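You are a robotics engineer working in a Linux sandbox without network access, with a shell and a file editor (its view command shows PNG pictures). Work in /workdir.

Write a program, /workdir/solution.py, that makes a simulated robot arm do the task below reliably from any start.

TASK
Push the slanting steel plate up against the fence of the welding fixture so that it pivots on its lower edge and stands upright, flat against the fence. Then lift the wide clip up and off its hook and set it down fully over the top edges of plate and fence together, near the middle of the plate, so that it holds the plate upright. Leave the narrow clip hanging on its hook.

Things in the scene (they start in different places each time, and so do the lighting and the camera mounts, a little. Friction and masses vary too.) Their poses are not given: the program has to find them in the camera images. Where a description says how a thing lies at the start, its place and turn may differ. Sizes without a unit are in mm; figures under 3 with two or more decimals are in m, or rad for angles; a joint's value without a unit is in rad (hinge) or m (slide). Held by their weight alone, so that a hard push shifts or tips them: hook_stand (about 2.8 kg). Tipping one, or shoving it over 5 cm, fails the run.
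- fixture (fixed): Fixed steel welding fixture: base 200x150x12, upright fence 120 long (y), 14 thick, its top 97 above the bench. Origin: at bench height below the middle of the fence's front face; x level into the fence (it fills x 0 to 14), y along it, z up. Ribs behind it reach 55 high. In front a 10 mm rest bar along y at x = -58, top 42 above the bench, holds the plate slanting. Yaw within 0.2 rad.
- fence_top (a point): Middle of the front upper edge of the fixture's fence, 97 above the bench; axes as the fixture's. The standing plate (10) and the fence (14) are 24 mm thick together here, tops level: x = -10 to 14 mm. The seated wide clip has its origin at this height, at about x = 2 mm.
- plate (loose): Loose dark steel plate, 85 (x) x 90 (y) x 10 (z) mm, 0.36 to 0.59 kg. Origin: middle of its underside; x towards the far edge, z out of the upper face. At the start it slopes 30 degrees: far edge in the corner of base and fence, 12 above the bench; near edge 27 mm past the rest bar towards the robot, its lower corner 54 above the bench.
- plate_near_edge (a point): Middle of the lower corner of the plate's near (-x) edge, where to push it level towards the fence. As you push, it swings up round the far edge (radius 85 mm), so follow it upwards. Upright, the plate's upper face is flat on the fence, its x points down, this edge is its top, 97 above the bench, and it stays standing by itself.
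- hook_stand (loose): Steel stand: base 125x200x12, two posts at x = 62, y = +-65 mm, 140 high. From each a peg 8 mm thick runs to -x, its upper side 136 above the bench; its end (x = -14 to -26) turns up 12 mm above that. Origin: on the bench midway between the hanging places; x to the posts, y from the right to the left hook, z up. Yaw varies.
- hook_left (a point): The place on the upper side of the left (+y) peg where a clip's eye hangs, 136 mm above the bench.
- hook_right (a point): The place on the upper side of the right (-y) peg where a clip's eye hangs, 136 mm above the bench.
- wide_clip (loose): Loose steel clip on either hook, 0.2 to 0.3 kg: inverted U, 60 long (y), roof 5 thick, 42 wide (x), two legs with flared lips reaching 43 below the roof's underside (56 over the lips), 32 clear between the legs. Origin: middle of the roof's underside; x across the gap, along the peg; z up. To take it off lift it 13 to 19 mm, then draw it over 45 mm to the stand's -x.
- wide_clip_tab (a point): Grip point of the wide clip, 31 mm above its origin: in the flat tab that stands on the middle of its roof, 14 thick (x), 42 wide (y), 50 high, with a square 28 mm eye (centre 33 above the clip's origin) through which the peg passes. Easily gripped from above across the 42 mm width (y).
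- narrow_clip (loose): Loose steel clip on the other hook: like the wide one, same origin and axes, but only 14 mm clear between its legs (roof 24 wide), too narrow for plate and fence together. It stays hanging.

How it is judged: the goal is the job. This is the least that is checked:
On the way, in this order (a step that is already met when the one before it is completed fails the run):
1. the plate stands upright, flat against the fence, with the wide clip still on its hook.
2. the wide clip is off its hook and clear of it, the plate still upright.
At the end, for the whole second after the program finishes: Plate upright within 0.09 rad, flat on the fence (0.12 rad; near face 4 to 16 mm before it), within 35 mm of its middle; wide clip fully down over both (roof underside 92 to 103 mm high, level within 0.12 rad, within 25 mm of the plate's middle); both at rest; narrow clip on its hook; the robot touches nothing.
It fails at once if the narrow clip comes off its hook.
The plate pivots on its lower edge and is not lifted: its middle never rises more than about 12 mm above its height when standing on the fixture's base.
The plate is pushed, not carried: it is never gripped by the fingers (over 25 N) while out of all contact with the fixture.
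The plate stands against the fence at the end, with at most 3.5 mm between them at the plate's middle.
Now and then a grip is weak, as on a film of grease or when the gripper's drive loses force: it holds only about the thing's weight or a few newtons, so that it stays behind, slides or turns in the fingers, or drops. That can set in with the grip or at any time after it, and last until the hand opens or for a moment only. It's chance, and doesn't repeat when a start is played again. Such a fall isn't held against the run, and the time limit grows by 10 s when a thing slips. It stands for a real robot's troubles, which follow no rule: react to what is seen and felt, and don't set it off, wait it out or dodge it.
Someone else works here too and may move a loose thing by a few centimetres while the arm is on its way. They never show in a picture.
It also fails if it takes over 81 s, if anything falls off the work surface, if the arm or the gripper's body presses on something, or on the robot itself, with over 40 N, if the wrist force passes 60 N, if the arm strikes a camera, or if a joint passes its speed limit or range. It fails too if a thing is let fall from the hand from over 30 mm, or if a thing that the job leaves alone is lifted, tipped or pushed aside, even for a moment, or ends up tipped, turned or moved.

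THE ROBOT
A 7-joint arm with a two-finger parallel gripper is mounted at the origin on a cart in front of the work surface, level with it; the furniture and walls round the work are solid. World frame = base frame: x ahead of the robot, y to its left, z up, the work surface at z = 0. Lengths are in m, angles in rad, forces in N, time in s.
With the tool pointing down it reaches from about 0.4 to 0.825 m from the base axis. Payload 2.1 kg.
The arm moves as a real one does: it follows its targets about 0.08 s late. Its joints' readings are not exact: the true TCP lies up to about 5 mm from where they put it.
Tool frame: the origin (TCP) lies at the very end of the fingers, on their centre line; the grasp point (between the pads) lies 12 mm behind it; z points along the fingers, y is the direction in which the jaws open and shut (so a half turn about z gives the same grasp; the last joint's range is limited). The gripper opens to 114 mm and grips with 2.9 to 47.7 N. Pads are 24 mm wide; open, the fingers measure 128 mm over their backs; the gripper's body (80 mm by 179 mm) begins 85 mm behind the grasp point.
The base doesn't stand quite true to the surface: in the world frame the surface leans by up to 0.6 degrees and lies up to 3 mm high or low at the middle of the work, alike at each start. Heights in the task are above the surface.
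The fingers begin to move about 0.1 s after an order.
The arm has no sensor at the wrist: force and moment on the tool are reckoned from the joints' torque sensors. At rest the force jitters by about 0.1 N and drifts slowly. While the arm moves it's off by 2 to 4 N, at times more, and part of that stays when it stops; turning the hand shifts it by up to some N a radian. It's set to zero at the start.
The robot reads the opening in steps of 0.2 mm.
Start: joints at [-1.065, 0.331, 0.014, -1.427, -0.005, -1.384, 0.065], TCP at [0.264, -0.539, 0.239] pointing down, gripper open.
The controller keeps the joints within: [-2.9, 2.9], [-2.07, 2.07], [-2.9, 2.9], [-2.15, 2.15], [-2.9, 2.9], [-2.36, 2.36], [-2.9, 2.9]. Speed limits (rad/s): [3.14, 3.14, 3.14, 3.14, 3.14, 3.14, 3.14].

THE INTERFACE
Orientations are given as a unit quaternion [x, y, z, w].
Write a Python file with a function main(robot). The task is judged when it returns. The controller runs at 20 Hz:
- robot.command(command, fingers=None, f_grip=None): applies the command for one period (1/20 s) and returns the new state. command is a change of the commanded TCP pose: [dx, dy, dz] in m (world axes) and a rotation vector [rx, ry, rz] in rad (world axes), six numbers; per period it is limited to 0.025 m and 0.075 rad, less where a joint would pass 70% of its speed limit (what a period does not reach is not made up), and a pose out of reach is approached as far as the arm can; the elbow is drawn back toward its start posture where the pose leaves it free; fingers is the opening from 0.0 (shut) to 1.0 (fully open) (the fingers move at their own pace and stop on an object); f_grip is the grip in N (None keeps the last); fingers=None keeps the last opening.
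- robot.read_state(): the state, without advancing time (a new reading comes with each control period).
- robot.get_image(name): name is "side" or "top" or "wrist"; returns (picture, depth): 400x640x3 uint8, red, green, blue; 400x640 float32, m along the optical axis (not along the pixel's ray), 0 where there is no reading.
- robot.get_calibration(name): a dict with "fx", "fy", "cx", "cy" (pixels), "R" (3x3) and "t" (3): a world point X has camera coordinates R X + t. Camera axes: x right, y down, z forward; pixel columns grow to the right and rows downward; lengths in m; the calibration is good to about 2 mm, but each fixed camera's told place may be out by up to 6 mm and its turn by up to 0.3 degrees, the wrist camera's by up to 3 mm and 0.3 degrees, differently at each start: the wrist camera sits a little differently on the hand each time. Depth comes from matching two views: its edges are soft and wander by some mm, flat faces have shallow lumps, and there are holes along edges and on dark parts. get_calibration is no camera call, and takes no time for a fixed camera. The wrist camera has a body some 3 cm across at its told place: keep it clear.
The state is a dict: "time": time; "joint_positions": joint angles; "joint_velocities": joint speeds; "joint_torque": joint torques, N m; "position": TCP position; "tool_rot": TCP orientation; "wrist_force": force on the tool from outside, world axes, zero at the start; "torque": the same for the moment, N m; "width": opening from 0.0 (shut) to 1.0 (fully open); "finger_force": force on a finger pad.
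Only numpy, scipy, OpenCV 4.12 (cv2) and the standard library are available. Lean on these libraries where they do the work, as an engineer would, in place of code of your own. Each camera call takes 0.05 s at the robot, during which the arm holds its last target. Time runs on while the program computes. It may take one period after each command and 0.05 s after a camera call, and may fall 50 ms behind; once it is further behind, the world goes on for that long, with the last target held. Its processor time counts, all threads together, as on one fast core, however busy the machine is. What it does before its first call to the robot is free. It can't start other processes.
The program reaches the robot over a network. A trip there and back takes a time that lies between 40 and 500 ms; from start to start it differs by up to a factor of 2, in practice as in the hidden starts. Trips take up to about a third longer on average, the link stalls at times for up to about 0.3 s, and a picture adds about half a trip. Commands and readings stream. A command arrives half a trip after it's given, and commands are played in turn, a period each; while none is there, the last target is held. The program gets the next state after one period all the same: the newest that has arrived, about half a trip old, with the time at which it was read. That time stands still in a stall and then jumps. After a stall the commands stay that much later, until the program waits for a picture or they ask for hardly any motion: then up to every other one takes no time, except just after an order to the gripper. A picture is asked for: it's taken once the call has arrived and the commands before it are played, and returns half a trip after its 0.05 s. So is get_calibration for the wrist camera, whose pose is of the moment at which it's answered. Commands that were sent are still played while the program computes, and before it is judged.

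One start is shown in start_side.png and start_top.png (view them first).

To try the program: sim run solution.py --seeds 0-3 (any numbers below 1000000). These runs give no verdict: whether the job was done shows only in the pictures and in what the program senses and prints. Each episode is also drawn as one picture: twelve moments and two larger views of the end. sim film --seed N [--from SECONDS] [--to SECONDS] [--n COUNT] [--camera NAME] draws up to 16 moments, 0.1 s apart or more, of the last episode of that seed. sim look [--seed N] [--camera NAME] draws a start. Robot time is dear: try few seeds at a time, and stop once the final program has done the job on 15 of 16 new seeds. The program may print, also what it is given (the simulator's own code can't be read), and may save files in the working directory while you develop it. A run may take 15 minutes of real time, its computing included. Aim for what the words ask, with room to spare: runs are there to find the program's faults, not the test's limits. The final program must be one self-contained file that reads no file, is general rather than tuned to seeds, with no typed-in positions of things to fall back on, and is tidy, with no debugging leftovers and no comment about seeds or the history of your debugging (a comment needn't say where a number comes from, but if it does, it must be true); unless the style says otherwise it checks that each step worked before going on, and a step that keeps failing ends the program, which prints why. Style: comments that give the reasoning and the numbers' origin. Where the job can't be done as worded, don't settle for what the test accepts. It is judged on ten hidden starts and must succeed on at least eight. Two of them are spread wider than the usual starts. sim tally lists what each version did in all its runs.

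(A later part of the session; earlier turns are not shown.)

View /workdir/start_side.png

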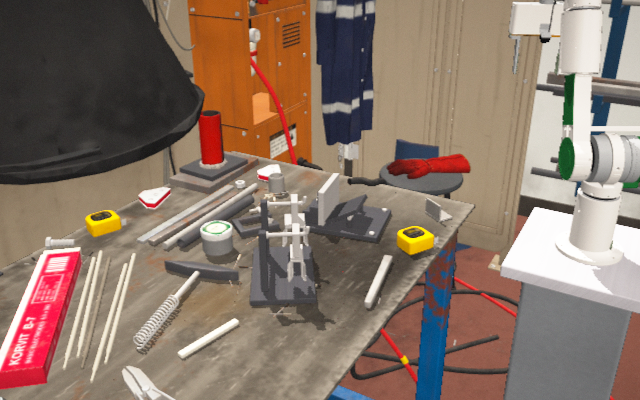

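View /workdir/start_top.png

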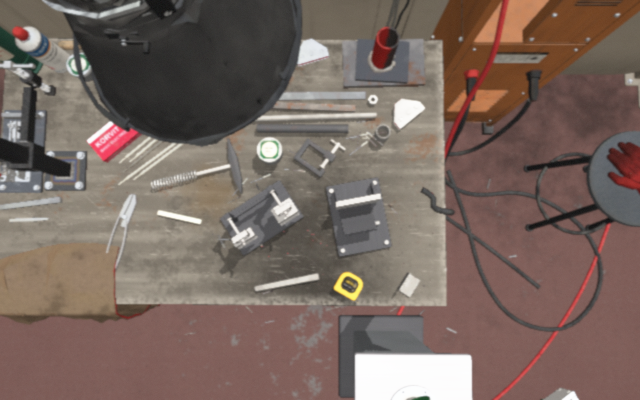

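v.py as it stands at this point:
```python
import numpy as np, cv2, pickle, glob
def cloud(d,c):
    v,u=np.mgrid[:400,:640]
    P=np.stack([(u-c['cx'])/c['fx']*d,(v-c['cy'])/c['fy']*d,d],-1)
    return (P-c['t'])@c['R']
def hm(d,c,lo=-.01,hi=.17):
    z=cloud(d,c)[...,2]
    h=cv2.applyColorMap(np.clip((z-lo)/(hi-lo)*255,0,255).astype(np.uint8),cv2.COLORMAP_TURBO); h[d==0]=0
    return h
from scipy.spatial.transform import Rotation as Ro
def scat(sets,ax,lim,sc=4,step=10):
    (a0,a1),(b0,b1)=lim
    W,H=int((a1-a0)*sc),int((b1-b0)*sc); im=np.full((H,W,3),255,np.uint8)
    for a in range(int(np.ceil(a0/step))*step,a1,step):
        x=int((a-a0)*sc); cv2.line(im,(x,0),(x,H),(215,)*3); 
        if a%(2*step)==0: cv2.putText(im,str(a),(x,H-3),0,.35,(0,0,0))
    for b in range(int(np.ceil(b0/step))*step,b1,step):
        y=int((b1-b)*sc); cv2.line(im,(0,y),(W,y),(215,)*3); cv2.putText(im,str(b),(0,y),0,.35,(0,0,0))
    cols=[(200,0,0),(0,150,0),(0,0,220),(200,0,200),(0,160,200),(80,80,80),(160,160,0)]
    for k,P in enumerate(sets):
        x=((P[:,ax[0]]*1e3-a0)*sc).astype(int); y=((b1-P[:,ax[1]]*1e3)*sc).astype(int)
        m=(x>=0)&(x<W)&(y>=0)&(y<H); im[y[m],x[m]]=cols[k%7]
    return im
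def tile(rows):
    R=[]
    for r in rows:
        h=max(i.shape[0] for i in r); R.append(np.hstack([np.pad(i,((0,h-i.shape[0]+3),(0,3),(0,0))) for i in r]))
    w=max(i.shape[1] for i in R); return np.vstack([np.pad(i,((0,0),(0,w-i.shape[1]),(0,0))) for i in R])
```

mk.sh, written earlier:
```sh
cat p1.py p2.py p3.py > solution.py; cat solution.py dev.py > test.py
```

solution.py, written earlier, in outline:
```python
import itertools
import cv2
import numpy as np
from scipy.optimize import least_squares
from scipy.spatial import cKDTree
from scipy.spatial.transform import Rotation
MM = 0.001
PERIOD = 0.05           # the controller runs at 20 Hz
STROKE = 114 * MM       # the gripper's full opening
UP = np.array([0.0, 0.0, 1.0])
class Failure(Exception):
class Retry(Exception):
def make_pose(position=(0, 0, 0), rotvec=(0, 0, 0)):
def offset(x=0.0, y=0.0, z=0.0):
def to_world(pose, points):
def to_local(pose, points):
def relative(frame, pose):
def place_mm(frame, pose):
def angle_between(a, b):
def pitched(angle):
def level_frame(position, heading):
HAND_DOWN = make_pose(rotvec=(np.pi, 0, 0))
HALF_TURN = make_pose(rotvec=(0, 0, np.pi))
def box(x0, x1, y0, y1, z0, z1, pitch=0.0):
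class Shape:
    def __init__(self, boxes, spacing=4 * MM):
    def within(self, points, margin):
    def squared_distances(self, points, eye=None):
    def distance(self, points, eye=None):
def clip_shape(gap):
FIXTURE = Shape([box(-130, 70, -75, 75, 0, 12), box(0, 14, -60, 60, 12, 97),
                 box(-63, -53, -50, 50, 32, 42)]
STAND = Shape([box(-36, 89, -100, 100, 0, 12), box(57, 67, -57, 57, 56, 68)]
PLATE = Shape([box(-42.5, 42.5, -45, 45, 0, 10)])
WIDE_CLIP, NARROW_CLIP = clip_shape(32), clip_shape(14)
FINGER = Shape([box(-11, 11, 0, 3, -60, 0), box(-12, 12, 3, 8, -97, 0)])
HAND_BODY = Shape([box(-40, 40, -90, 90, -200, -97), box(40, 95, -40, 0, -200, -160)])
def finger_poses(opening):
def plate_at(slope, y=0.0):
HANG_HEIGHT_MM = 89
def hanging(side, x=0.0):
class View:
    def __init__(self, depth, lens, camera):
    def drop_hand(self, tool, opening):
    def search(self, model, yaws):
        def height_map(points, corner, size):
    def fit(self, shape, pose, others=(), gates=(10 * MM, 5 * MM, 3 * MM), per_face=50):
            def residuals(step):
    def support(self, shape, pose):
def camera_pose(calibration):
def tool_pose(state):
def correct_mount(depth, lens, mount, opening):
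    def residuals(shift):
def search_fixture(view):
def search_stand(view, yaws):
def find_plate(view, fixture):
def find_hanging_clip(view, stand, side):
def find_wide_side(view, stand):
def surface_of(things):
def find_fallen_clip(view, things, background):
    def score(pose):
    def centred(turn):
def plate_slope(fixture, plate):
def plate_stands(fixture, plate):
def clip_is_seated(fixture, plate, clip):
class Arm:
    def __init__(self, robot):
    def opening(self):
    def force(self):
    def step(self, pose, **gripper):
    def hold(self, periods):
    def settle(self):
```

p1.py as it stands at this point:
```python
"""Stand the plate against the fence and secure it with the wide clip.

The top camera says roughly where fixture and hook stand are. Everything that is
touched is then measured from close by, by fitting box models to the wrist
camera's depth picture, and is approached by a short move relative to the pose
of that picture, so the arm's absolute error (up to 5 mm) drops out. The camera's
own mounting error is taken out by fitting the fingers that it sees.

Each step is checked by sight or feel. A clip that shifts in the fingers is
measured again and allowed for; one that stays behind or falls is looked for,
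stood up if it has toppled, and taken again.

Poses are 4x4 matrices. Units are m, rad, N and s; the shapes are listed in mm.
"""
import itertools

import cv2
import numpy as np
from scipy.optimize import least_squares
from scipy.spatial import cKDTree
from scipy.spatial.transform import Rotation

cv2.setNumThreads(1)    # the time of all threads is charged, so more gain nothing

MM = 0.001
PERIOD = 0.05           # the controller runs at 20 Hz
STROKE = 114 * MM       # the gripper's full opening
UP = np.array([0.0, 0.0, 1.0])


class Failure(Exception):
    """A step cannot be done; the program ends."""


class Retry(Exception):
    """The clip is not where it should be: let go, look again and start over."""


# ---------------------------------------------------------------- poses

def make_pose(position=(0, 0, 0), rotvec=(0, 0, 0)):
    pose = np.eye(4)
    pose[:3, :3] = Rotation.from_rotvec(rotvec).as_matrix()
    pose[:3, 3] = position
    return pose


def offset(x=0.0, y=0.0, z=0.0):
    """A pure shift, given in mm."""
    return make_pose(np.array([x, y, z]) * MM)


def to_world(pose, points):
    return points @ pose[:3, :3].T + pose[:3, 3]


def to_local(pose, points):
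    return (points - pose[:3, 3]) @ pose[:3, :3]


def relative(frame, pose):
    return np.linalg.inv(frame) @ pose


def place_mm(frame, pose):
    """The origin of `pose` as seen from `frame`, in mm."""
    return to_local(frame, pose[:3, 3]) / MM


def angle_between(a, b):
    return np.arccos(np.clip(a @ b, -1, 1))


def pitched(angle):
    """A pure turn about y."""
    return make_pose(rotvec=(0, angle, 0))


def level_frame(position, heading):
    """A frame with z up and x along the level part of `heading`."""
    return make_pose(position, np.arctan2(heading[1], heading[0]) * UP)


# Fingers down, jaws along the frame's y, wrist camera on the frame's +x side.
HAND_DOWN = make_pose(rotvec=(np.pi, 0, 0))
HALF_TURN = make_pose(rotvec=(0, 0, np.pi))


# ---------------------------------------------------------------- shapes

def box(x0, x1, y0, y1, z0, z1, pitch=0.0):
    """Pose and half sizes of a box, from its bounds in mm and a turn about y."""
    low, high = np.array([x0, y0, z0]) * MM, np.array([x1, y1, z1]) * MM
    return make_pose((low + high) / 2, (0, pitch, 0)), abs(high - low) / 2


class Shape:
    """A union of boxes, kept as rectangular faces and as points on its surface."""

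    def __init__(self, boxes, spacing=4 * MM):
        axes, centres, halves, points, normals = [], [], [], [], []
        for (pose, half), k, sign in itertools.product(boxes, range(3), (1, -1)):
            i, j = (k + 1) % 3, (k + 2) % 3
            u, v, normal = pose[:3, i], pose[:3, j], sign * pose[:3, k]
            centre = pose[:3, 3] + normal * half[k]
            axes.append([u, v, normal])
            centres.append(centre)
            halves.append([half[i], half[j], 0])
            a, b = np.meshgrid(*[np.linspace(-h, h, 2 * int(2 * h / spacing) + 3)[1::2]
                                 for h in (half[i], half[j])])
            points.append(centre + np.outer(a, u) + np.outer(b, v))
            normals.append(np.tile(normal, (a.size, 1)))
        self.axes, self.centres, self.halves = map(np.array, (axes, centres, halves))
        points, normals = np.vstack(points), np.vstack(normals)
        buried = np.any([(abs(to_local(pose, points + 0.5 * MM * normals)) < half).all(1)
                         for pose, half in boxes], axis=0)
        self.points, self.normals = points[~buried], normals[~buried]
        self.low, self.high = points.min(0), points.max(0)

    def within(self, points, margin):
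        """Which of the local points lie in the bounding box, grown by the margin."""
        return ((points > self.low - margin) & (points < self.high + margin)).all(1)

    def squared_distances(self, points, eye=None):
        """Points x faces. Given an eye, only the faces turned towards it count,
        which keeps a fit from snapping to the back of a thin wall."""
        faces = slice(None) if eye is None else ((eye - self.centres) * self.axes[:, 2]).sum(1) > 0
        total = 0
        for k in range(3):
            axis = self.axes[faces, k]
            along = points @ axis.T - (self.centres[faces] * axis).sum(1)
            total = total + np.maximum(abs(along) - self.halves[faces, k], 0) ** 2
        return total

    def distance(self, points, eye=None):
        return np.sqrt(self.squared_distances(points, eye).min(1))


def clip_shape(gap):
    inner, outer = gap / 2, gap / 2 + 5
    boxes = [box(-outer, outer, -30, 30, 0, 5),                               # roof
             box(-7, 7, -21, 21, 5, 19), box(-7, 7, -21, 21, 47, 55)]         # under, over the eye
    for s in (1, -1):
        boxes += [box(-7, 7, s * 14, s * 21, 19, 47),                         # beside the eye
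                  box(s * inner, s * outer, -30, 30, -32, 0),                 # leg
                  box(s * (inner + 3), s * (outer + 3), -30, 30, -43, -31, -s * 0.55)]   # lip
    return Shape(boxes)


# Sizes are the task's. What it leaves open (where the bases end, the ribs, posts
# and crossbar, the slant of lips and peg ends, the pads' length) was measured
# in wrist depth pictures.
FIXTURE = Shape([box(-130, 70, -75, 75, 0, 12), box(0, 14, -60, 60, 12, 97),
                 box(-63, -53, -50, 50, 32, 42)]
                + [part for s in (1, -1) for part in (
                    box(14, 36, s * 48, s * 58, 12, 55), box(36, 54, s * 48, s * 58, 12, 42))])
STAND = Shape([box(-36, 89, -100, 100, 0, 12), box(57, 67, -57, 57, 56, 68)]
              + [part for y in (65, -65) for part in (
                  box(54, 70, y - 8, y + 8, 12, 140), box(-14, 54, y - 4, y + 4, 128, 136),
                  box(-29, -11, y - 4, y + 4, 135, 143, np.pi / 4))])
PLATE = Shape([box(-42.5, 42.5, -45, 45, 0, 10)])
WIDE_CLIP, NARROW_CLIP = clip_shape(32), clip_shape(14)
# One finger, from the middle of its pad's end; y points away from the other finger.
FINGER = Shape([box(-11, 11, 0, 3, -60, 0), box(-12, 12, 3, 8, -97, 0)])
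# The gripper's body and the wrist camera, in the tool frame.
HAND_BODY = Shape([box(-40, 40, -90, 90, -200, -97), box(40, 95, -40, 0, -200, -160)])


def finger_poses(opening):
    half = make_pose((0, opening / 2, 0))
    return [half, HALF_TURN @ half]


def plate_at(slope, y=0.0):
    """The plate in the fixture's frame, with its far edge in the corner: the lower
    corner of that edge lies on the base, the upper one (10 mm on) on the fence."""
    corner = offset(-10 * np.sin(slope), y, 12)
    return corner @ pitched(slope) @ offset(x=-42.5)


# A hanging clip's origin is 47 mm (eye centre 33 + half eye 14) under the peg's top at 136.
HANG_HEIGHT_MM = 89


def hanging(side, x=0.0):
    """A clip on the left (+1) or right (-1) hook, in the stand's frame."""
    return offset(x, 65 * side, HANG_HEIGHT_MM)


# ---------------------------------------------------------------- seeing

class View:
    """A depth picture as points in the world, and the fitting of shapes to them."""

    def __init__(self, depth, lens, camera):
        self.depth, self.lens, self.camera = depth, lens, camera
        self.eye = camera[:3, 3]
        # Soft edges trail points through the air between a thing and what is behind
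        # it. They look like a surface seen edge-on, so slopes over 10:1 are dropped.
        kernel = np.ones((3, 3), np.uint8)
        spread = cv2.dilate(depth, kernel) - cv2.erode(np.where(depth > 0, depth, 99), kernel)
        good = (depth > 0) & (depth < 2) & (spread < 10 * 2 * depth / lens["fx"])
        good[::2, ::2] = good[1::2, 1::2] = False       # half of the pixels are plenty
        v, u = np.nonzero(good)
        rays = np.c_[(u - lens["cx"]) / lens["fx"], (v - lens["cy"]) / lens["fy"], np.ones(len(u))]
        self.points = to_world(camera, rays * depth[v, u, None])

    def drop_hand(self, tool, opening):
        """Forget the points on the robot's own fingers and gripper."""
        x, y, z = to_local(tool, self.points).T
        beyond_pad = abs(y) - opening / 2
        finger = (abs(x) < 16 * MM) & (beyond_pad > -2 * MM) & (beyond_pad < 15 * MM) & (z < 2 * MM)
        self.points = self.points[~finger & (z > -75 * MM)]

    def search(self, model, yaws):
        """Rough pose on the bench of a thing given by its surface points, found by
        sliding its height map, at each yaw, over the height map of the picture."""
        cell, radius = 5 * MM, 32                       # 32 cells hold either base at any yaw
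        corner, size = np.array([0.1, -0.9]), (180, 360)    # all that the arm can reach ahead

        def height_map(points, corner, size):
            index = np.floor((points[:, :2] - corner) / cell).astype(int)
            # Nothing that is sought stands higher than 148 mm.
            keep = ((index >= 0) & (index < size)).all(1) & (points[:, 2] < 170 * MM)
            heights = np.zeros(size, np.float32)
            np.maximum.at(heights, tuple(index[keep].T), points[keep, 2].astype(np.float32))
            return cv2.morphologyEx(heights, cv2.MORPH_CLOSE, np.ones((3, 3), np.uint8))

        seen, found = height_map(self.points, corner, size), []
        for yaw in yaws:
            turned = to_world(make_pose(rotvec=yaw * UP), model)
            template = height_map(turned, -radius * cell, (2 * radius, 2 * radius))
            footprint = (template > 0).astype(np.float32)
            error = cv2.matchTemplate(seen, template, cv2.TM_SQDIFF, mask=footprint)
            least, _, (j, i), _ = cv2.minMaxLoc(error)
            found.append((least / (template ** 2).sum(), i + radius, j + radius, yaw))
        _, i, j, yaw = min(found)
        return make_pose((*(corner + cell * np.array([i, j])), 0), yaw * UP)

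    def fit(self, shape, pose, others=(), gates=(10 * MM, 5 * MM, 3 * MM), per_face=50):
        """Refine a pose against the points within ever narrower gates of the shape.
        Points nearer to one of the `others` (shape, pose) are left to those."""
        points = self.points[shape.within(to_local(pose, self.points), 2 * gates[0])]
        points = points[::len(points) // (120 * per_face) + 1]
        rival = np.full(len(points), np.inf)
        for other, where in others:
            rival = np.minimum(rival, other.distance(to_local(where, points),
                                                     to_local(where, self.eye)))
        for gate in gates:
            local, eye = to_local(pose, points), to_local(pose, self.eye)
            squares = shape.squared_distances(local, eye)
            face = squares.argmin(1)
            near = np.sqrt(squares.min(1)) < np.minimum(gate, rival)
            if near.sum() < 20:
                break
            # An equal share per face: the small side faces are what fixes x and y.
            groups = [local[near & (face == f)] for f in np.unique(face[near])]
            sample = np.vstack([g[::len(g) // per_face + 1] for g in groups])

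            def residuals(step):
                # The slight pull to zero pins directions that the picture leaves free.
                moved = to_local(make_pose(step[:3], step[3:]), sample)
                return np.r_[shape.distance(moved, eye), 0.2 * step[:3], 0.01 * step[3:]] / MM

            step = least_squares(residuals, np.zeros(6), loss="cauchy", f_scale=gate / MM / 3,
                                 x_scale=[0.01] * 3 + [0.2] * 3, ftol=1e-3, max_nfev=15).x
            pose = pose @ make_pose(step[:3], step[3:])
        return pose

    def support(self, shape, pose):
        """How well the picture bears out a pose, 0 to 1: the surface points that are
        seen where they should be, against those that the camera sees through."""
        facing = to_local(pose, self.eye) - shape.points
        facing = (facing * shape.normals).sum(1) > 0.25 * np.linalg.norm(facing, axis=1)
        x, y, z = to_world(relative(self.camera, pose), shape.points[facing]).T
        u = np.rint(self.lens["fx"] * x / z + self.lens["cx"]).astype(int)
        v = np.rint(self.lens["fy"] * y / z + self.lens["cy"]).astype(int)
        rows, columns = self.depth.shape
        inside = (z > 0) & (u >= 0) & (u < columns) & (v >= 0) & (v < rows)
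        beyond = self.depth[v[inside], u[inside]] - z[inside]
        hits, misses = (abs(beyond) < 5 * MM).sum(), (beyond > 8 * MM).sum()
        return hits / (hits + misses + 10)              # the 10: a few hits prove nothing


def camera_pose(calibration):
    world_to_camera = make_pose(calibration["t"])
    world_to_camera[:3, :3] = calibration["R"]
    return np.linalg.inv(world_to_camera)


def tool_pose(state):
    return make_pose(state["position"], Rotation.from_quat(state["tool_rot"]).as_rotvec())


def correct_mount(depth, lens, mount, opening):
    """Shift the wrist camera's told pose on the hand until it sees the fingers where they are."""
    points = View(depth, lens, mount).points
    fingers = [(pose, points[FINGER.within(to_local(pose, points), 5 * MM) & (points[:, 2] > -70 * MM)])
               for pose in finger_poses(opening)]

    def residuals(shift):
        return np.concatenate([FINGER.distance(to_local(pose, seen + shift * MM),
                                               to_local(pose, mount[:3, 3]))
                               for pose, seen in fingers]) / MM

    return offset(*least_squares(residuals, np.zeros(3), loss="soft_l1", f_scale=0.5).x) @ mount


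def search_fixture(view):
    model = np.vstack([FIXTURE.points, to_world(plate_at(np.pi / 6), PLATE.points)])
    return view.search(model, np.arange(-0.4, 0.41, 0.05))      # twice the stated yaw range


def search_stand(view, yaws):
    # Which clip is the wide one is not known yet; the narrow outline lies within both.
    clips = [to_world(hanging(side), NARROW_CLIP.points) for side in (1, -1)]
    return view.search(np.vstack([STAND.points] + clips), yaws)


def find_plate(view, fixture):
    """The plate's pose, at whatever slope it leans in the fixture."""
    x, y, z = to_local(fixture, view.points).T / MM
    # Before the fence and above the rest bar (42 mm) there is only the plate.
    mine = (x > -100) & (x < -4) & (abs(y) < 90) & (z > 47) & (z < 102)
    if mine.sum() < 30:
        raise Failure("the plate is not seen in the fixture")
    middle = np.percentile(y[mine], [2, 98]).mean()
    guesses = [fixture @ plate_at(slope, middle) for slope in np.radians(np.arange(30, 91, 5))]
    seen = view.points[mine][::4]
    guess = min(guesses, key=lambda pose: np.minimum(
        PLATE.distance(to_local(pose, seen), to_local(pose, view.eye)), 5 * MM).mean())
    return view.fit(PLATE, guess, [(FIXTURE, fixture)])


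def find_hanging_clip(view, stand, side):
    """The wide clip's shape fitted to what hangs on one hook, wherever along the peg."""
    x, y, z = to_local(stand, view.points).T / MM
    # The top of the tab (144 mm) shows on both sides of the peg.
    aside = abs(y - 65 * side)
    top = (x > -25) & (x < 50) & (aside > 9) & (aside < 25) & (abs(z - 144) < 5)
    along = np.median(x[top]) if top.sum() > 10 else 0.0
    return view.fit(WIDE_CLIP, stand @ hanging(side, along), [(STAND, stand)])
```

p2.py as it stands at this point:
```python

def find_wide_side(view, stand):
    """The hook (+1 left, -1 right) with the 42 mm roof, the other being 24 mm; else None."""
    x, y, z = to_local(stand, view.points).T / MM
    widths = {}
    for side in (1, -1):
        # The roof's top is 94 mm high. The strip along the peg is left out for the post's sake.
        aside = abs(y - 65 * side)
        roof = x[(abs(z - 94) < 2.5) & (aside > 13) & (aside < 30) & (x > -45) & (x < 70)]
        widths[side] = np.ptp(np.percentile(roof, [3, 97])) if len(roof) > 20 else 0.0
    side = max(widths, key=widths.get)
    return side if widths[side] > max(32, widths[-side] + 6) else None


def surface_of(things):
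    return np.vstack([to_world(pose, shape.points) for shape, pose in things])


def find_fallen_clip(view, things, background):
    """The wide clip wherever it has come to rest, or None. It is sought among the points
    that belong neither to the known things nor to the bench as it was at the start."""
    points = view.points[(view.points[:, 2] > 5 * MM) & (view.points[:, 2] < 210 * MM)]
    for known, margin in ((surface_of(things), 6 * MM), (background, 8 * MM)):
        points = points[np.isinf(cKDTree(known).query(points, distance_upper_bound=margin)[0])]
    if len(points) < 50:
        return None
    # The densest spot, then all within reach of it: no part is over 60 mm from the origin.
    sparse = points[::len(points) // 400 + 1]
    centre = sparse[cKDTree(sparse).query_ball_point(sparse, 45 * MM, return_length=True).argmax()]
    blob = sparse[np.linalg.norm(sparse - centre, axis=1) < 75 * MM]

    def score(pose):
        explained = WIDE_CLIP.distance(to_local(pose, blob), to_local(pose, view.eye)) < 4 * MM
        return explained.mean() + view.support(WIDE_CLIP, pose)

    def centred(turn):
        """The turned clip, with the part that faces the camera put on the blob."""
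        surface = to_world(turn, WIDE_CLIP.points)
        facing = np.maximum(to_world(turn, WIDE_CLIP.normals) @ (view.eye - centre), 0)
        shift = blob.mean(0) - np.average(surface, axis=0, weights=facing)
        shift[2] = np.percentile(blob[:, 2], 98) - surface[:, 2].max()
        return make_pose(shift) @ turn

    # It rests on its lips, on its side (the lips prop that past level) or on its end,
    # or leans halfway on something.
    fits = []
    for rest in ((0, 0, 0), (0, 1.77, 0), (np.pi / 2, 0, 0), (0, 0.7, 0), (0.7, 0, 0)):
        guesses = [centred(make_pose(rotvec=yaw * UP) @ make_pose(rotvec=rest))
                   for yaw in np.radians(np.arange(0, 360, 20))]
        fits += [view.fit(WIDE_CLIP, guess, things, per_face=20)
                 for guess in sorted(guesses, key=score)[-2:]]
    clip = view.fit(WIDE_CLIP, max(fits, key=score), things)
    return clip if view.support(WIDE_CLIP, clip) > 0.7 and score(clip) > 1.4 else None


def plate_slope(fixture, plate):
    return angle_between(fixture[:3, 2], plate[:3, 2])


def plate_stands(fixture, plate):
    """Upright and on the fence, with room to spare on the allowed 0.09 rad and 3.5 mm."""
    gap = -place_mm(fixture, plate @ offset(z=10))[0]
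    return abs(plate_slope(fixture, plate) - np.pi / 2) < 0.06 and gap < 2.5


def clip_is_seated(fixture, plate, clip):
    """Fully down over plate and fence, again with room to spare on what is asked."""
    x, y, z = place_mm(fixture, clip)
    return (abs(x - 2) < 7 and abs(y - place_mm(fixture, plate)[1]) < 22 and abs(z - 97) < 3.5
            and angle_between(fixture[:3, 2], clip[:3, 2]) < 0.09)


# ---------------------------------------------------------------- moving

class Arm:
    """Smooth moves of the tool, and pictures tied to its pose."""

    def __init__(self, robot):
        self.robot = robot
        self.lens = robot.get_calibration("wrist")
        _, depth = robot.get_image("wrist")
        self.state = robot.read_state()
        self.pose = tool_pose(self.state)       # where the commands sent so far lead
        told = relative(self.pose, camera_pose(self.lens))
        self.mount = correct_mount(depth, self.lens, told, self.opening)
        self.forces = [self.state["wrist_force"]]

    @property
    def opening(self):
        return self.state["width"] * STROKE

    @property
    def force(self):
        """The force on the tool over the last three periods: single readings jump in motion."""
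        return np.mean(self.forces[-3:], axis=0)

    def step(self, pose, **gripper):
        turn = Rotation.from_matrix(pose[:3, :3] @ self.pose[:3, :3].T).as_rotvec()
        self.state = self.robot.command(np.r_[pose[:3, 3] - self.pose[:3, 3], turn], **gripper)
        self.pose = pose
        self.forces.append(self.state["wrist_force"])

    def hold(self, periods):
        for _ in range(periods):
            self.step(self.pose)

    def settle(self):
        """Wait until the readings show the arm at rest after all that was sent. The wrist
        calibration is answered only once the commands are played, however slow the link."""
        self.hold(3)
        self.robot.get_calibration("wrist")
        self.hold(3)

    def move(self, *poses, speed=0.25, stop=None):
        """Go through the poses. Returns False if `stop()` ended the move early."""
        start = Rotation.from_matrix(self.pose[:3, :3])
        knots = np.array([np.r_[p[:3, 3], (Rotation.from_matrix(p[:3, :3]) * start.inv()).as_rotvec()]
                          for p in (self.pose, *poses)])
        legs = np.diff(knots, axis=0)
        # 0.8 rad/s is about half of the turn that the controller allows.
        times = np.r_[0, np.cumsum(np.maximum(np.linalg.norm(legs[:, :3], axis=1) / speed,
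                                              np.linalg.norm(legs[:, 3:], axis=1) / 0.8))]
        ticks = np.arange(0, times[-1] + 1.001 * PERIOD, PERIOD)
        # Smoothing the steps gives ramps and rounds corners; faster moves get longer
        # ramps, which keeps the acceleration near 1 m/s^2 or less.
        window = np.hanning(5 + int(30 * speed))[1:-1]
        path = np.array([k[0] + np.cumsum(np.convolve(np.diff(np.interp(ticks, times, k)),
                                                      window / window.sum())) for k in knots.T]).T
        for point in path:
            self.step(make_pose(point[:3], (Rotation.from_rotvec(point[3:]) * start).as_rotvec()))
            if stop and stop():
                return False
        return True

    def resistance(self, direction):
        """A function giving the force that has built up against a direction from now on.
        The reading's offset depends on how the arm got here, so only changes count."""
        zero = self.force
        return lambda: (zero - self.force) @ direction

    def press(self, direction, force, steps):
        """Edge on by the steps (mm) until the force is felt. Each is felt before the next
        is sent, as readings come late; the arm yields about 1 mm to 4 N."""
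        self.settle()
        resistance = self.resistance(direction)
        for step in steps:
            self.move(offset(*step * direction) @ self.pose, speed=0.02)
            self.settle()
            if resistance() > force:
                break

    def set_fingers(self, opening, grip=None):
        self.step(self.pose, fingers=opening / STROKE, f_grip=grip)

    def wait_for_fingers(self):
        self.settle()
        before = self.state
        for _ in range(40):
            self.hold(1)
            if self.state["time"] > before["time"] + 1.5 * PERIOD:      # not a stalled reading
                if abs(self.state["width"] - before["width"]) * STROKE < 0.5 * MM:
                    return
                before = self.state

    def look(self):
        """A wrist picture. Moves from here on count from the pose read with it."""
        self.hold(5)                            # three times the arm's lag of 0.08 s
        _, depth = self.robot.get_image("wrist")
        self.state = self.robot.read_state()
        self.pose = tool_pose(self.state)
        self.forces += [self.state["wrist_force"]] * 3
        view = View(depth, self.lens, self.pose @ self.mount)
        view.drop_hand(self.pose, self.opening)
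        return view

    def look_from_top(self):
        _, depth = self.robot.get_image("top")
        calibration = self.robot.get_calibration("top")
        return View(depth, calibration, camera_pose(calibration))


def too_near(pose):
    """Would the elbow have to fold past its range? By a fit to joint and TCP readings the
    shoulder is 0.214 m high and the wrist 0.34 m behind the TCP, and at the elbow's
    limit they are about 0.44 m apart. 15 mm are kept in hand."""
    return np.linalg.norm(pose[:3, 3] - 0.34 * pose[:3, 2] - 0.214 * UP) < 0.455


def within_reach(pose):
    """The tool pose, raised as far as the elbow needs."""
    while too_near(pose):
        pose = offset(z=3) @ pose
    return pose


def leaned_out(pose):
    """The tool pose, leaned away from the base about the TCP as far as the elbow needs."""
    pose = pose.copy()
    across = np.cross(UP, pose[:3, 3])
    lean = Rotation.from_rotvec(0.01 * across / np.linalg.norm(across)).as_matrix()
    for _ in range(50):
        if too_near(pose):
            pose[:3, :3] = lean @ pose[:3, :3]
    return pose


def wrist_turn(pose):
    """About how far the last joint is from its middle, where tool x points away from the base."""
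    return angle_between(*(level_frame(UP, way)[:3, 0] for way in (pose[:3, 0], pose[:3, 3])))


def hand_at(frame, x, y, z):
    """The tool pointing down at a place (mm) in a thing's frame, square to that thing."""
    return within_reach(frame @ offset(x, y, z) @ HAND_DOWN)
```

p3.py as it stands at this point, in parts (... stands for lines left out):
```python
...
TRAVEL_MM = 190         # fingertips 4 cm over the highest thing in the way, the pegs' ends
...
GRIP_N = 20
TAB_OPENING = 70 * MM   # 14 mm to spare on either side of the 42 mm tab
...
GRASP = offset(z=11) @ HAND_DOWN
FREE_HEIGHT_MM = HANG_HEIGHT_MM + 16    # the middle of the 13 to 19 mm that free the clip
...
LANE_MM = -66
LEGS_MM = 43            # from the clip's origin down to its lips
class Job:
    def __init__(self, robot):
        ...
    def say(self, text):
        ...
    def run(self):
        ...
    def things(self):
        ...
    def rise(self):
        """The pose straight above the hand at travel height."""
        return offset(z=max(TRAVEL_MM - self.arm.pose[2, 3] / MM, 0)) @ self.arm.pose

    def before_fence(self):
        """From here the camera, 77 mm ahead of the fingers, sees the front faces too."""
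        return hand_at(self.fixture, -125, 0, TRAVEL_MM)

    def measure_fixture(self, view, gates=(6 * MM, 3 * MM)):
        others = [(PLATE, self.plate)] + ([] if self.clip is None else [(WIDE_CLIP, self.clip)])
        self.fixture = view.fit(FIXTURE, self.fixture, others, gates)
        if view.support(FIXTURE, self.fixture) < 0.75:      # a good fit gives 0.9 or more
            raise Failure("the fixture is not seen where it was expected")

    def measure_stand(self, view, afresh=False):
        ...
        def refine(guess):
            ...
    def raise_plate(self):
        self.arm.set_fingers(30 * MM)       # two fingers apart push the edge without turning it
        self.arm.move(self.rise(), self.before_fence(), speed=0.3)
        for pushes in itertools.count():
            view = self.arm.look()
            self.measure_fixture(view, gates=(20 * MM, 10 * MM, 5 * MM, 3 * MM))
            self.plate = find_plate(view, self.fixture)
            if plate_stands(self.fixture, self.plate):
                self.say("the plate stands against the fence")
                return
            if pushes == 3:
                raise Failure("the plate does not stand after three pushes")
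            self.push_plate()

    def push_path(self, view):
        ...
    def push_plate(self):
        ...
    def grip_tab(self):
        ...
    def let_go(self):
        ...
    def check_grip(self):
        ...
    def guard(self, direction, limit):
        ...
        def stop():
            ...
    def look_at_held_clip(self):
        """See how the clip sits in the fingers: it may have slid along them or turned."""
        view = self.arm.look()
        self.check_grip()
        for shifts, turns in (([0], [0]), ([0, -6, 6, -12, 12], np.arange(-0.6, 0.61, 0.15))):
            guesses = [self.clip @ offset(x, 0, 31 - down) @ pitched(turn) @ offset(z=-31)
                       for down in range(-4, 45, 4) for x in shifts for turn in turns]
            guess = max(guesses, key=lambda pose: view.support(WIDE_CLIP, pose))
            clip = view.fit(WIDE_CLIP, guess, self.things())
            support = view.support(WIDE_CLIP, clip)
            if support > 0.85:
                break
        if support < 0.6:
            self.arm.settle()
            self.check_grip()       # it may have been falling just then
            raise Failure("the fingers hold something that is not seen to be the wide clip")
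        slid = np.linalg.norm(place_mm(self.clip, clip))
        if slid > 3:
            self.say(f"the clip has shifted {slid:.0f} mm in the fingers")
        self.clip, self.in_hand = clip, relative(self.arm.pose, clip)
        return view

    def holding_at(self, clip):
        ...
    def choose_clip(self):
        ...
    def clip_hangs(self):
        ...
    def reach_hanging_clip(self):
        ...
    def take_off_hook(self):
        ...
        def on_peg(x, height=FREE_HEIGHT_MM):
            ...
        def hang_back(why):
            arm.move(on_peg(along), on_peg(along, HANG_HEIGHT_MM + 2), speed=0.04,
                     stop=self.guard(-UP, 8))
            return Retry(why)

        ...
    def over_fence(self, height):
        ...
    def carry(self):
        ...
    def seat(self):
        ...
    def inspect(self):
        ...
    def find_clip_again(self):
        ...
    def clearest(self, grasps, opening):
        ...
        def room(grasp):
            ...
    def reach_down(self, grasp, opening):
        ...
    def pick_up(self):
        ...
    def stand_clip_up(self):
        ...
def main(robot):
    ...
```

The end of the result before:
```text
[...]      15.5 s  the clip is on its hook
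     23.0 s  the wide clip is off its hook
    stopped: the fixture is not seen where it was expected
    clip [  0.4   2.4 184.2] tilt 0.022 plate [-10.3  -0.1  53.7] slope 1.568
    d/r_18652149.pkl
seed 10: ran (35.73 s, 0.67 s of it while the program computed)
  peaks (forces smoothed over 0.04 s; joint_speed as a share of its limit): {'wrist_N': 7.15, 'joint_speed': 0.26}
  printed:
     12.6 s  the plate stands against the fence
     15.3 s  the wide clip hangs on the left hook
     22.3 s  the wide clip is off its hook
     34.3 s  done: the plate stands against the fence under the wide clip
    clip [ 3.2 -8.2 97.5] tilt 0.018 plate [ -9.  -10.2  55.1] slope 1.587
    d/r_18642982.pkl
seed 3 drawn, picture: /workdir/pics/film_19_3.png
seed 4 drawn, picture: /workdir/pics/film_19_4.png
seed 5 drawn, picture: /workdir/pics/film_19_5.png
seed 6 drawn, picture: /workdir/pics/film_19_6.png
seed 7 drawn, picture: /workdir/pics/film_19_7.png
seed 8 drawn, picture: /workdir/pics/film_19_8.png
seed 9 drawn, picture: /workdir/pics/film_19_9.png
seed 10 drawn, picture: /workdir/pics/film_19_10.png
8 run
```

```bash
cd /workdir; python3 show.py 18652149
```

View /workdir/t.png

```text
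1 0.5 anchor [-0.1 -0.  -0. ] w 113.9 ff 0.0 None fix [620.  65.   0.] st [490. 360.   0.]
2 3.9 anchor [-2.2 -5.7  2.1] w 29.9 ff 0.0 None fix [618.8  61.3  -2.6] st [490. 360.   0.]
3 6.1 anchor [ 1.1 -0.3  0. ] w 29.9 ff 0.0 None fix [618.8  61.3  -2.6] st [476.9 356.9  -1.5]
4 7.6 anchor [-2.3  4.9 -0.9] w 69.9 ff 0.0 (array([-0.,  0., 11.]), array([-0. ,  0.1, -0.2])) fix [618.8  61.3  -2.6] st [476.3 355.8  -2. ]
5 10.6 anchor [ 1.3 -1.8  0.8] w 42.1 ff 20.0 None fix [618.8  61.3  -2.6] st [476.3 355.8  -2. ]
6 15.5 anchor [ 0.  -0.2  1.1] w 69.9 ff 0.0 None fix [618.8  61.3  -2.6] st [478.9 357.2  -1.8]
7 17.4 anchor [-0.1  0.3 -1.2] w 69.9 ff 0.0 (array([-0. , -0.4, 11. ]), array([2.1, 0.1, 0.8])) fix [618.8  61.3  -2.6] st [475.6 357.4  -1.4]
8 20.4 anchor [-0.6  0.7 -0.4] w 42.3 ff 19.8 (array([-0. , -1. , 11.2]), array([1.7, 0.1, 0.4])) fix [618.8  61.3  -2.6] st [475.6 357.4  -1.4]
9 23.0 anchor [ 0.6 -0.5  0.8] w 42.3 ff 19.8 (array([-0. , -0.9, 11.3]), array([1.8, 0. , 0.4])) fix [618.8  61.3  -2.6] st [475.6 357.4  -1.4]
10 26.0 anchor [-0.4  1.3 -0.2] w 42.3 ff 19.8 (array([ 0. , -0.7, 11.4]), array([1.1, 0.1, 0.4])) fix [617.2  64.9  -2.1] st [475.6 357.4  -1.4]
```

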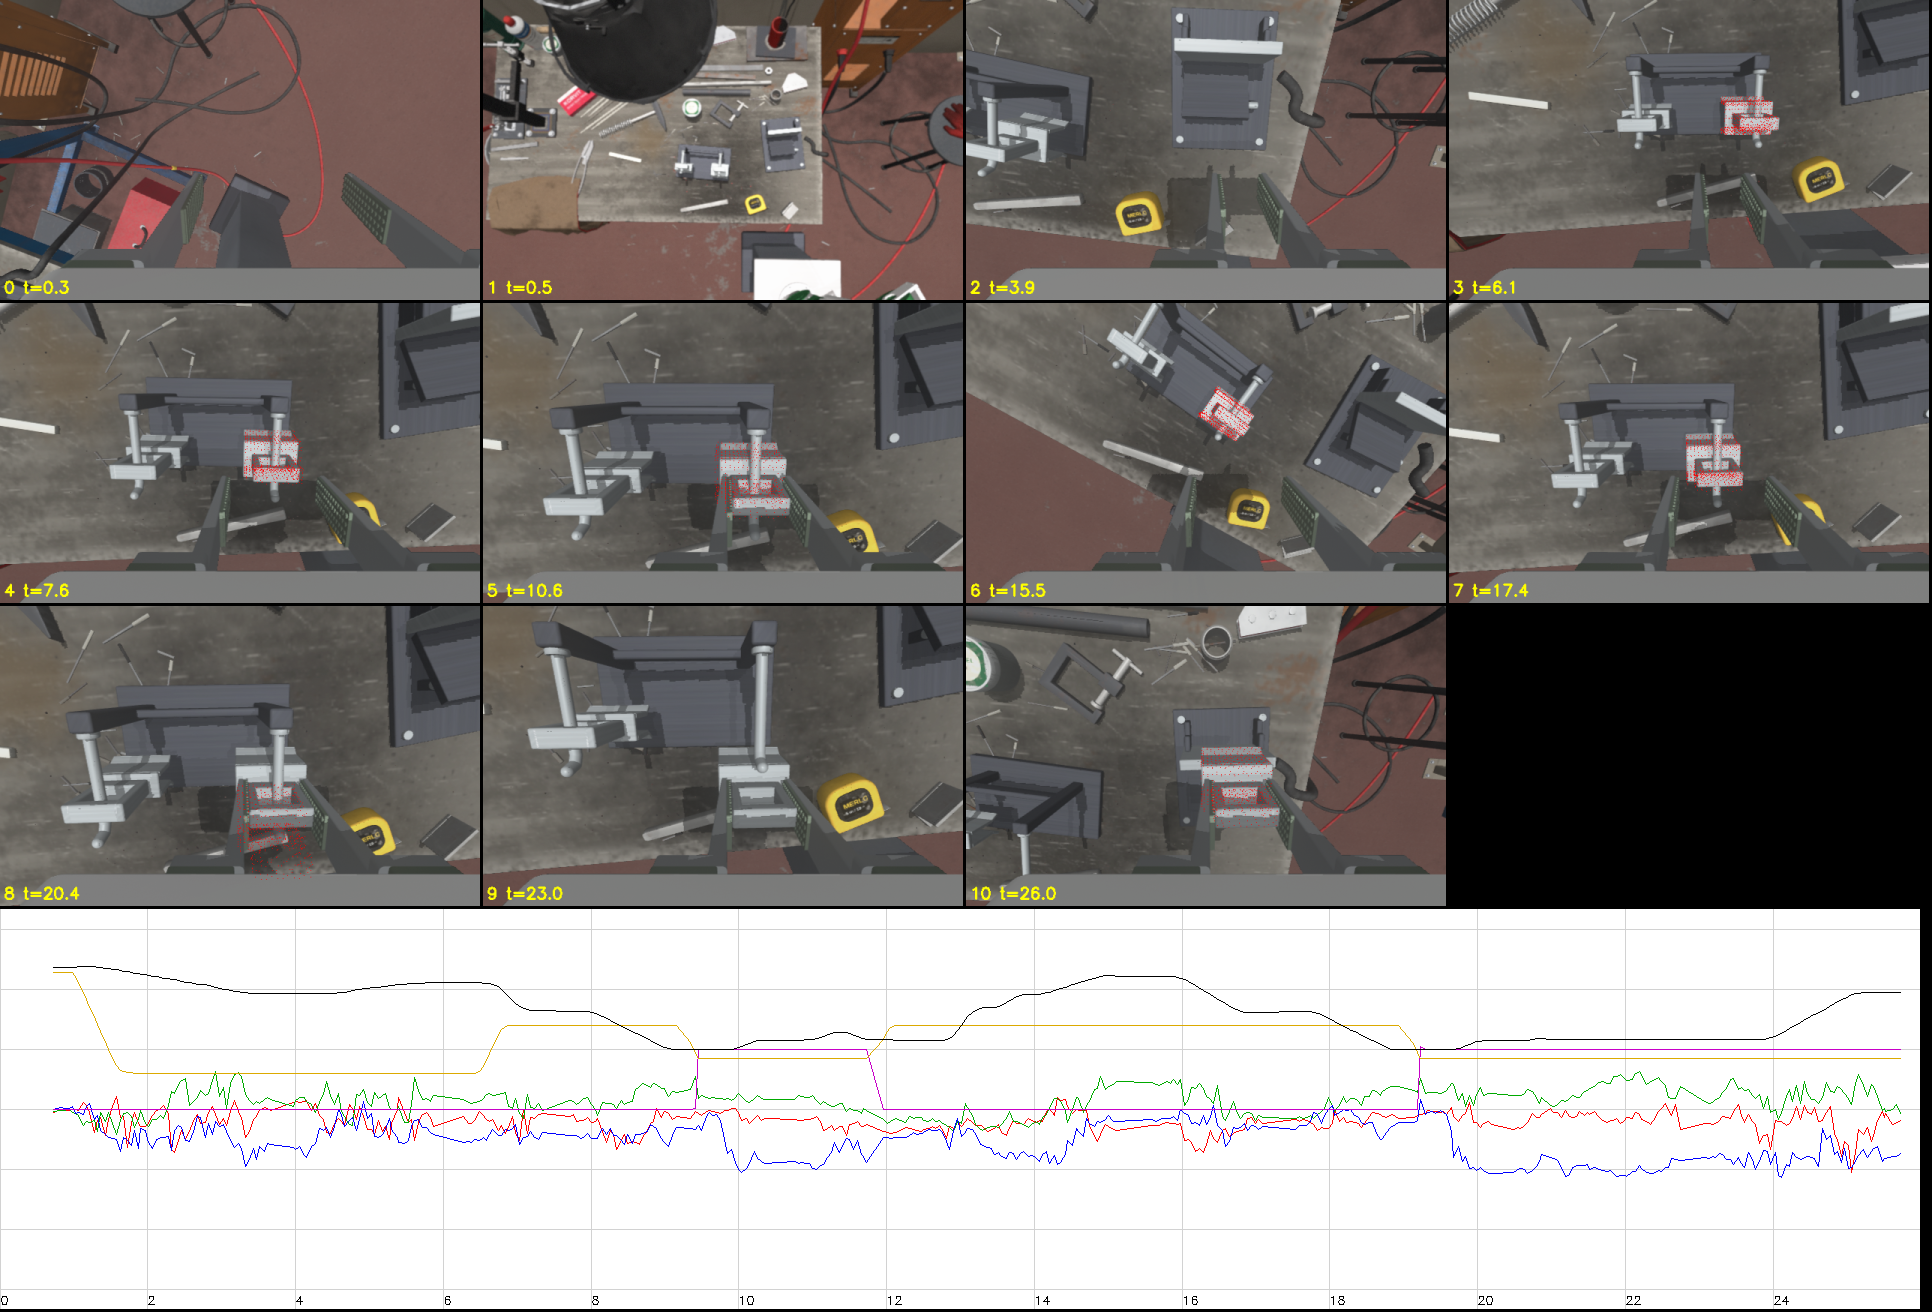

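```bash
cd /workdir; cat > b.py <<'E'
import sys,pickle,glob,time
from solution import *
import solution
np.set_printoptions(precision=3,suppress=True,linewidth=200)
def sh(T): return str((T[:3,3]*1e3).round(1))+str(Rotation.from_matrix(T[:3,:3]).as_rotvec())
def vw(o,k):
    n,im,d,s,i,cp=o['im'][k];T=tool_pose(s);v=View(d,o['lens'],T@o['mount']);v.drop_hand(T,s['width']*STROKE);return v
def ld(n): return pickle.load(open('d/r_%s.pkl'%n,'rb'))
if __name__=='__main__':
    o=ld(18652149);v=vw(o,2);N=o['notes'][2];F=N['fixture'];print(sh(F))
    ls=solution.least_squares
    def L(*a,**k):
        r=ls(*a,**k);print('  ',r.nfev,r.status,r.x,r.cost,len(r.fun));return r
    solution.least_squares=L
    for i in range(2):
        F=v.fit(FIXTURE,F,[(PLATE,N['plate'])],(.02,.01,.005,.003));print(sh(F),v.support(FIXTURE,F),v.support(PLATE,find_plate(v,F)))
    from v import scat,tile
    P=to_local(o['notes'][3]['fixture'],v.points);P=P[abs(P[:,1])<.08]
    cv2.imwrite('t.png',tile([[scat([P,FIXTURE.points],(0,2),((-140,100),(-5,105)),4),scat([P[P[:,2]>.02],P[P[:,2]>.09]],(0,1),((-140,100),(-85,85)),3)]]))
E
python3 b.py
```

View /workdir/t.png

```text
[620.  65.   0.][0.   0.   0.15]
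   4 2 [-0.    -0.003 -0.     0.032 -0.012 -0.033] 2489.4648453628483 271
   5 2 [-0.    -0.001 -0.001 -0.014  0.011 -0.015] 957.3638480397681 270
   3 2 [-0.    -0.    -0.    -0.009  0.006 -0.007] 363.2849126090537 297
   5 2 [-0.001 -0.    -0.001 -0.009  0.002  0.001] 85.36184367732565 217
   9 2 [-0.     0.003 -0.002 -0.016  0.05   0.015] 123.78510798649171 104
   4 2 [ 0.    -0.001  0.001 -0.008 -0.028 -0.01 ] 53.174643115353874 104
   10 2 [ 0.     0.     0.     0.002 -0.012 -0.008] 18.4482400255497 103
[618.8  61.3  -2.6][0.    0.007 0.096] 0.7699186991869919 0.8701298701298701
   5 2 [-0.006  0.001 -0.     0.003  0.001 -0.006] 1954.4474248185707 266
   6 2 [-0.003 -0.001  0.     0.002  0.003  0.011] 820.8346207436513 295
   7 2 [-0.002 -0.    -0.    -0.001 -0.004  0.009] 89.55470376213117 251
   3 2 [ 0.    -0.    -0.     0.001 -0.001  0.003] 47.30336492544289 243
   8 2 [ 0.    -0.    -0.     0.002 -0.012  0.012] 57.323583991556866 104
   4 2 [-0.     0.     0.    -0.001 -0.    -0.007] 24.018142200478774 102
   3 2 [-0.     0.     0.    -0.004  0.004 -0.003] 15.932036107002034 102
[608.2  59.8  -3. ][0.005 0.006 0.113] 0.9793046357615894 0.9718804920913884
```

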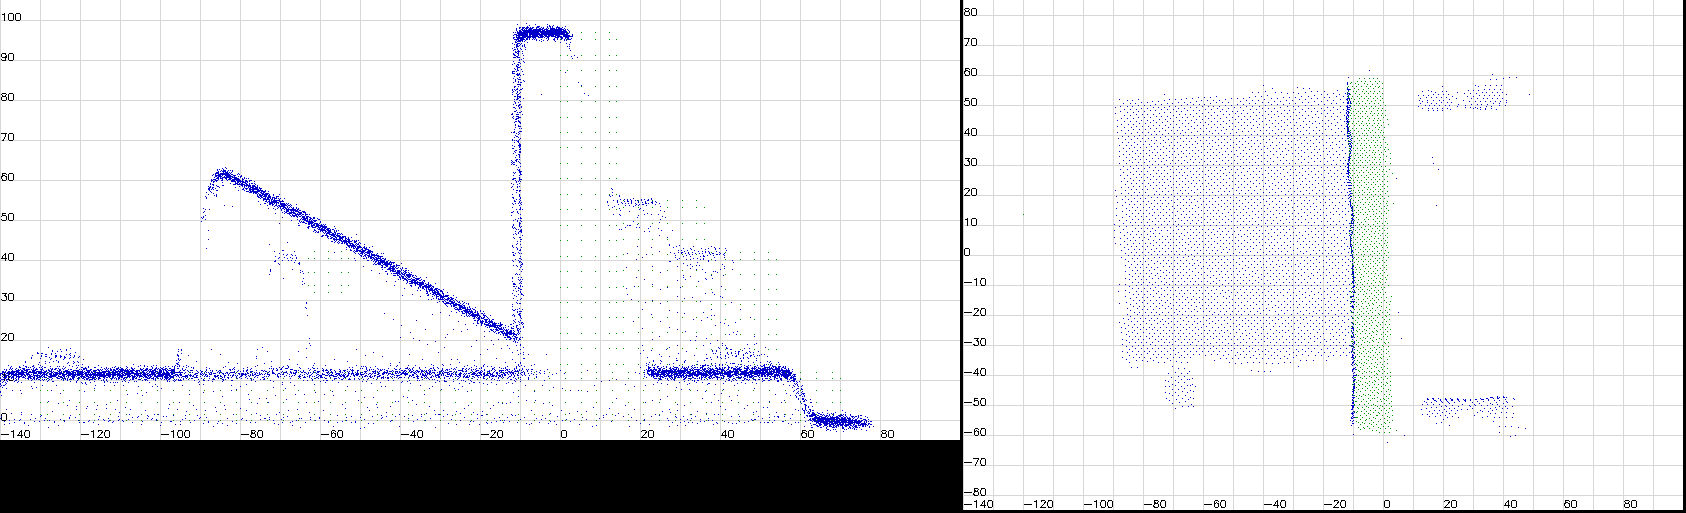

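```bash
cd /workdir; python3 - <<'E'
def rep(f,a,b):
    s=open(f).read(); assert s.count(a)==1,(a,s.count(a)); open(f,'w').write(s.replace(a,b))
rep('p1.py','''        Points nearer to one of the `others` (shape, pose) are left to those."""
        points = self.points[shape.within(to_local(pose, self.points), 2 * gates[0])]
''','''        Points on the bench, or nearer to one of the `others` (shape, pose), are left out."""
        points = self.points[self.points[:, 2] > ABOVE_BENCH]
        points = points[shape.within(to_local(pose, points), 2 * gates[0])]
''')
rep('p1.py','UP = np.array','ABOVE_BENCH = 5 * MM    # between the bench (within 3 mm of zero) and the bases on it (12 mm)\nUP = np.array')
rep('p2.py','> 5 * MM) & (view','> ABOVE_BENCH) & (view')
rep('p1.py','''    return view.fit(PLATE, guess, [(FIXTURE, fixture)])
''','''    plate = view.fit(PLATE, guess, [(FIXTURE, fixture)])
    if (PLATE.distance(to_local(plate, seen)) < 4 * MM).mean() < 0.8:
        raise Failure("what is seen before the fence is not the plate alone")
    return plate
''')
rep('p3.py','''    def measure_fixture(self, view, gates=(6 * MM, 3 * MM)):
''','''    def measure_fixture(self, view):
''')
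rep('p3.py','''others, gates)
        if view.support(FIXTURE, self.fixture) < 0.75:      # a good''','''others, gates=(8 * MM, 5 * MM, 3 * MM))
        if view.support(FIXTURE, self.fixture) < 0.75:      # a good''')
rep('p3.py','''        for pushes in itertools.count():
            view = self.arm.look()
            self.measure_fixture(view, gates=(20 * MM, 10 * MM, 5 * MM, 3 * MM))
''','''        view = self.arm.look()
        # The top camera's estimate can be out by as much as the plate is thick, which
        # would make the fence pass for a standing plate. So search again from close by.
        self.fixture = search_fixture(view)
        self.plate = self.fixture @ plate_at(np.pi / 6)
        for pushes in itertools.count():
            self.measure_fixture(view)
''')
rep('p3.py','''            self.push_plate()
''','''            self.push_plate()
            view = self.arm.look()
''')
rep('p3.py','''            arm.move(on_peg(along), on_peg(along, HANG_HEIGHT_MM + 2), speed=0.04,''','''            height = place_mm(self.stand, self.clip)[2]
            arm.move(on_peg(along, height), on_peg(along, HANG_HEIGHT_MM + 2), speed=0.04,''')
E
sh mk.sh; cat > c.py <<'E'
from b import *
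rng=np.random.default_rng(0)
for f in sorted(glob.glob('d/r_*')):
    o=pickle.load(open(f,'rb'));v=vw(o,2);F0=search_fixture(v);g=(.008,.005,.003)
    F=v.fit(FIXTURE,F0,[(PLATE,F0@plate_at(np.pi/6))],g);P=find_plate(v,F)
    e=[]
    for i in range(10):
        G=F@make_pose(rng.uniform(-1,1,3)*[.006,.006,.004],UP*rng.uniform(-.04,.04));e.append(place_mm(F,v.fit(FIXTURE,G,[(PLATE,G@plate_at(np.pi/6))],g)))
    print(f,place_mm(F,F0).round(1),'%.2f %.2f'%(v.support(FIXTURE,F),plate_slope(F,P)),abs(np.array(e)).max(0).round(1))
    if len(o['im'])<13: continue
    N=o['notes'];v=vw(o,4);P=find_plate(v,N[5]['fixture'])
    x,y,z=to_local(N[5]['fixture'],v.points).T/MM;m=(x>-100)&(x<-4)&(abs(y)<90)&(z>47)&(z<102)
    print('   expl %.2f n %d'%((PLATE.distance(to_local(P,v.points[m]))<.004).mean(),m.sum()),'fix',np.array([vw(o,k).support(FIXTURE,N[k+1]['fixture']) for k in (3,4,9,10,11,12)]).round(2),'st',np.array([vw(o,k).support(STAND,N[k+1]['stand']) for k in (5,6)]).round(2),
      'clip',np.array([vw(o,k).support(WIDE_CLIP,tool_pose(o['im'][k][3])@N[k+1]['in_hand']) for k in (7,8,9,10)]).round(2),'end %.2f %.2f'%(vw(o,12).support(WIDE_CLIP,N[13]['clip']),vw(o,12).support(PLATE,N[13]['plate'])),'moved',place_mm(N[5]['stand'],N[6]['stand']).round(),place_mm(N[6]['stand'],N[7]['stand']).round(),'lift',place_mm(N[8]['stand'],tool_pose(o['im'][7][3])@N[8]['in_hand']).round(1))
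E
python3 c.py
```

```text
d/r_17225299.pkl [ 0.9 -0.   2.7] 0.97 0.52 [0.2 0.1 0.1]
   expl 1.00 n 844 fix [0.98 0.95 0.95 0.95 0.96 0.94] st [0.92 0.92] clip [0.96 0.94 0.96 0.96] end 0.93 0.71 moved [ 1. -9. -1.] [-2. -0.  1.] lift [  2.4  65.4 104.5]
d/r_17225336.pkl [3.2 2.1 3.2] 0.98 0.51 [0.2 0.2 0.2]
   expl 1.00 n 814 fix [0.98 0.96 0.95 0.96 0.96 0.94] st [0.91 0.91] clip [0.97 0.97 0.97 0.97] end 0.90 0.72 moved [-6. -3. -2.] [-3. -1.  1.] lift [  1.8 -65.9 104.9]
d/r_17226859.pkl [-0.8 -0.9  3.1] 0.98 0.52 [0.2 0.2 0.1]
   expl 1.00 n 791 fix [0.98 0.98 0.95 0.96 0.96 0.95] st [0.94 0.91] clip [0.94 0.96 0.94 0.95] end 0.89 0.67 moved [-7. -1. -2.] [-3.  2.  0.] lift [  2.1 -65.5 105. ]
d/r_18585116.pkl [0.9 0.8 5.8] 0.98 0.52 [0.1 0.2 0.1]
   expl 1.00 n 693 fix [0.98 0.98 0.95 0.96 0.97 0.97] st [0.92 0.9 ] clip [0.96 0.94 0.96 0.95] end 0.90 0.77 moved [-1. -6. -4.] [-2. -1.  1.] lift [  2.8  63.5 105.3]
d/r_18585884.pkl [0.4 1.8 2.8] 0.98 0.52 [0.3 0.1 0.1]
   expl 1.00 n 755 fix [0.98 0.98 0.95 0.95 0.96 0.98] st [0.93 0.9 ] clip [0.97 0.94 0.96 0.95] end 0.90 0.75 moved [-5.  4. -2.] [-3. -1.  0.] lift [  2.5  64.6 104.8]
d/r_18588252.pkl [0.7 0.5 3.5] 0.98 0.52 [0.2 0.1 0.2]
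   expl 1.00 n 735 fix [0.98 0.98 0.95 0.96 0.96 0.96] st [0.94 0.9 ] clip [0.96 0.95 0.96 0.94] end 0.94 0.79 moved [-0. -4. -2.] [-3.  1.  0.] lift [  2.1 -65.5 105.3]
d/r_18593599.pkl [1.8 2.6 2.9] 0.97 0.51 [0.2 0.1 0.1]
   expl 1.00 n 773 fix [0.98 0.98 0.95 0.96 0.96 0.97] st [0.92 0.91] clip [0.95 0.95 0.96 0.96] end 0.89 0.80 moved [-1. -3. -2.] [-3.  0.  1.] lift [  2.  -65.3 105.1]
d/r_18639210.pkl [-1.2  0.4  3.3] 0.98 0.51 [0.2 0.2 0.1]
   expl 1.00 n 728 fix [0.98 0.97 0.95 0.96 0.97 0.96] st [0.94 0.91] clip [0.96 0.96 0.96 0.97] end 0.91 0.79 moved [-6.  1. -2.] [-2. -0.  1.] lift [  1.7  64.8 105.1]
d/r_18642506.pkl [ 3.4 -2.   3.3] 0.98 0.52 [0.3 0.2 0.1]
   expl 1.00 n 682 fix [0.98 0.98 0.95 0.96 0.96 0.97] st [0.94 0.91] clip [0.96 0.96 0.95 0.94] end 0.90 0.78 moved [-4. -1. -2.] [-3. -0.  1.] lift [  1.8  64.9 105.4]
d/r_18642982.pkl [1.6 1.6 4. ] 0.98 0.52 [0.2 0.1 0. ]
   expl 1.00 n 640 fix [0.98 0.97 0.95 0.96 0.96 0.97] st [0.93 0.9 ] clip [0.96 0.96 0.95 0.95] end 0.91 0.76 moved [-1. -4. -2.] [-3. -2.  1.] lift [  2.7  64.3 105. ]
d/r_18652149.pkl [1.6 0.1 2.9] 0.98 0.51 [0.3 0.4 0.2]
```

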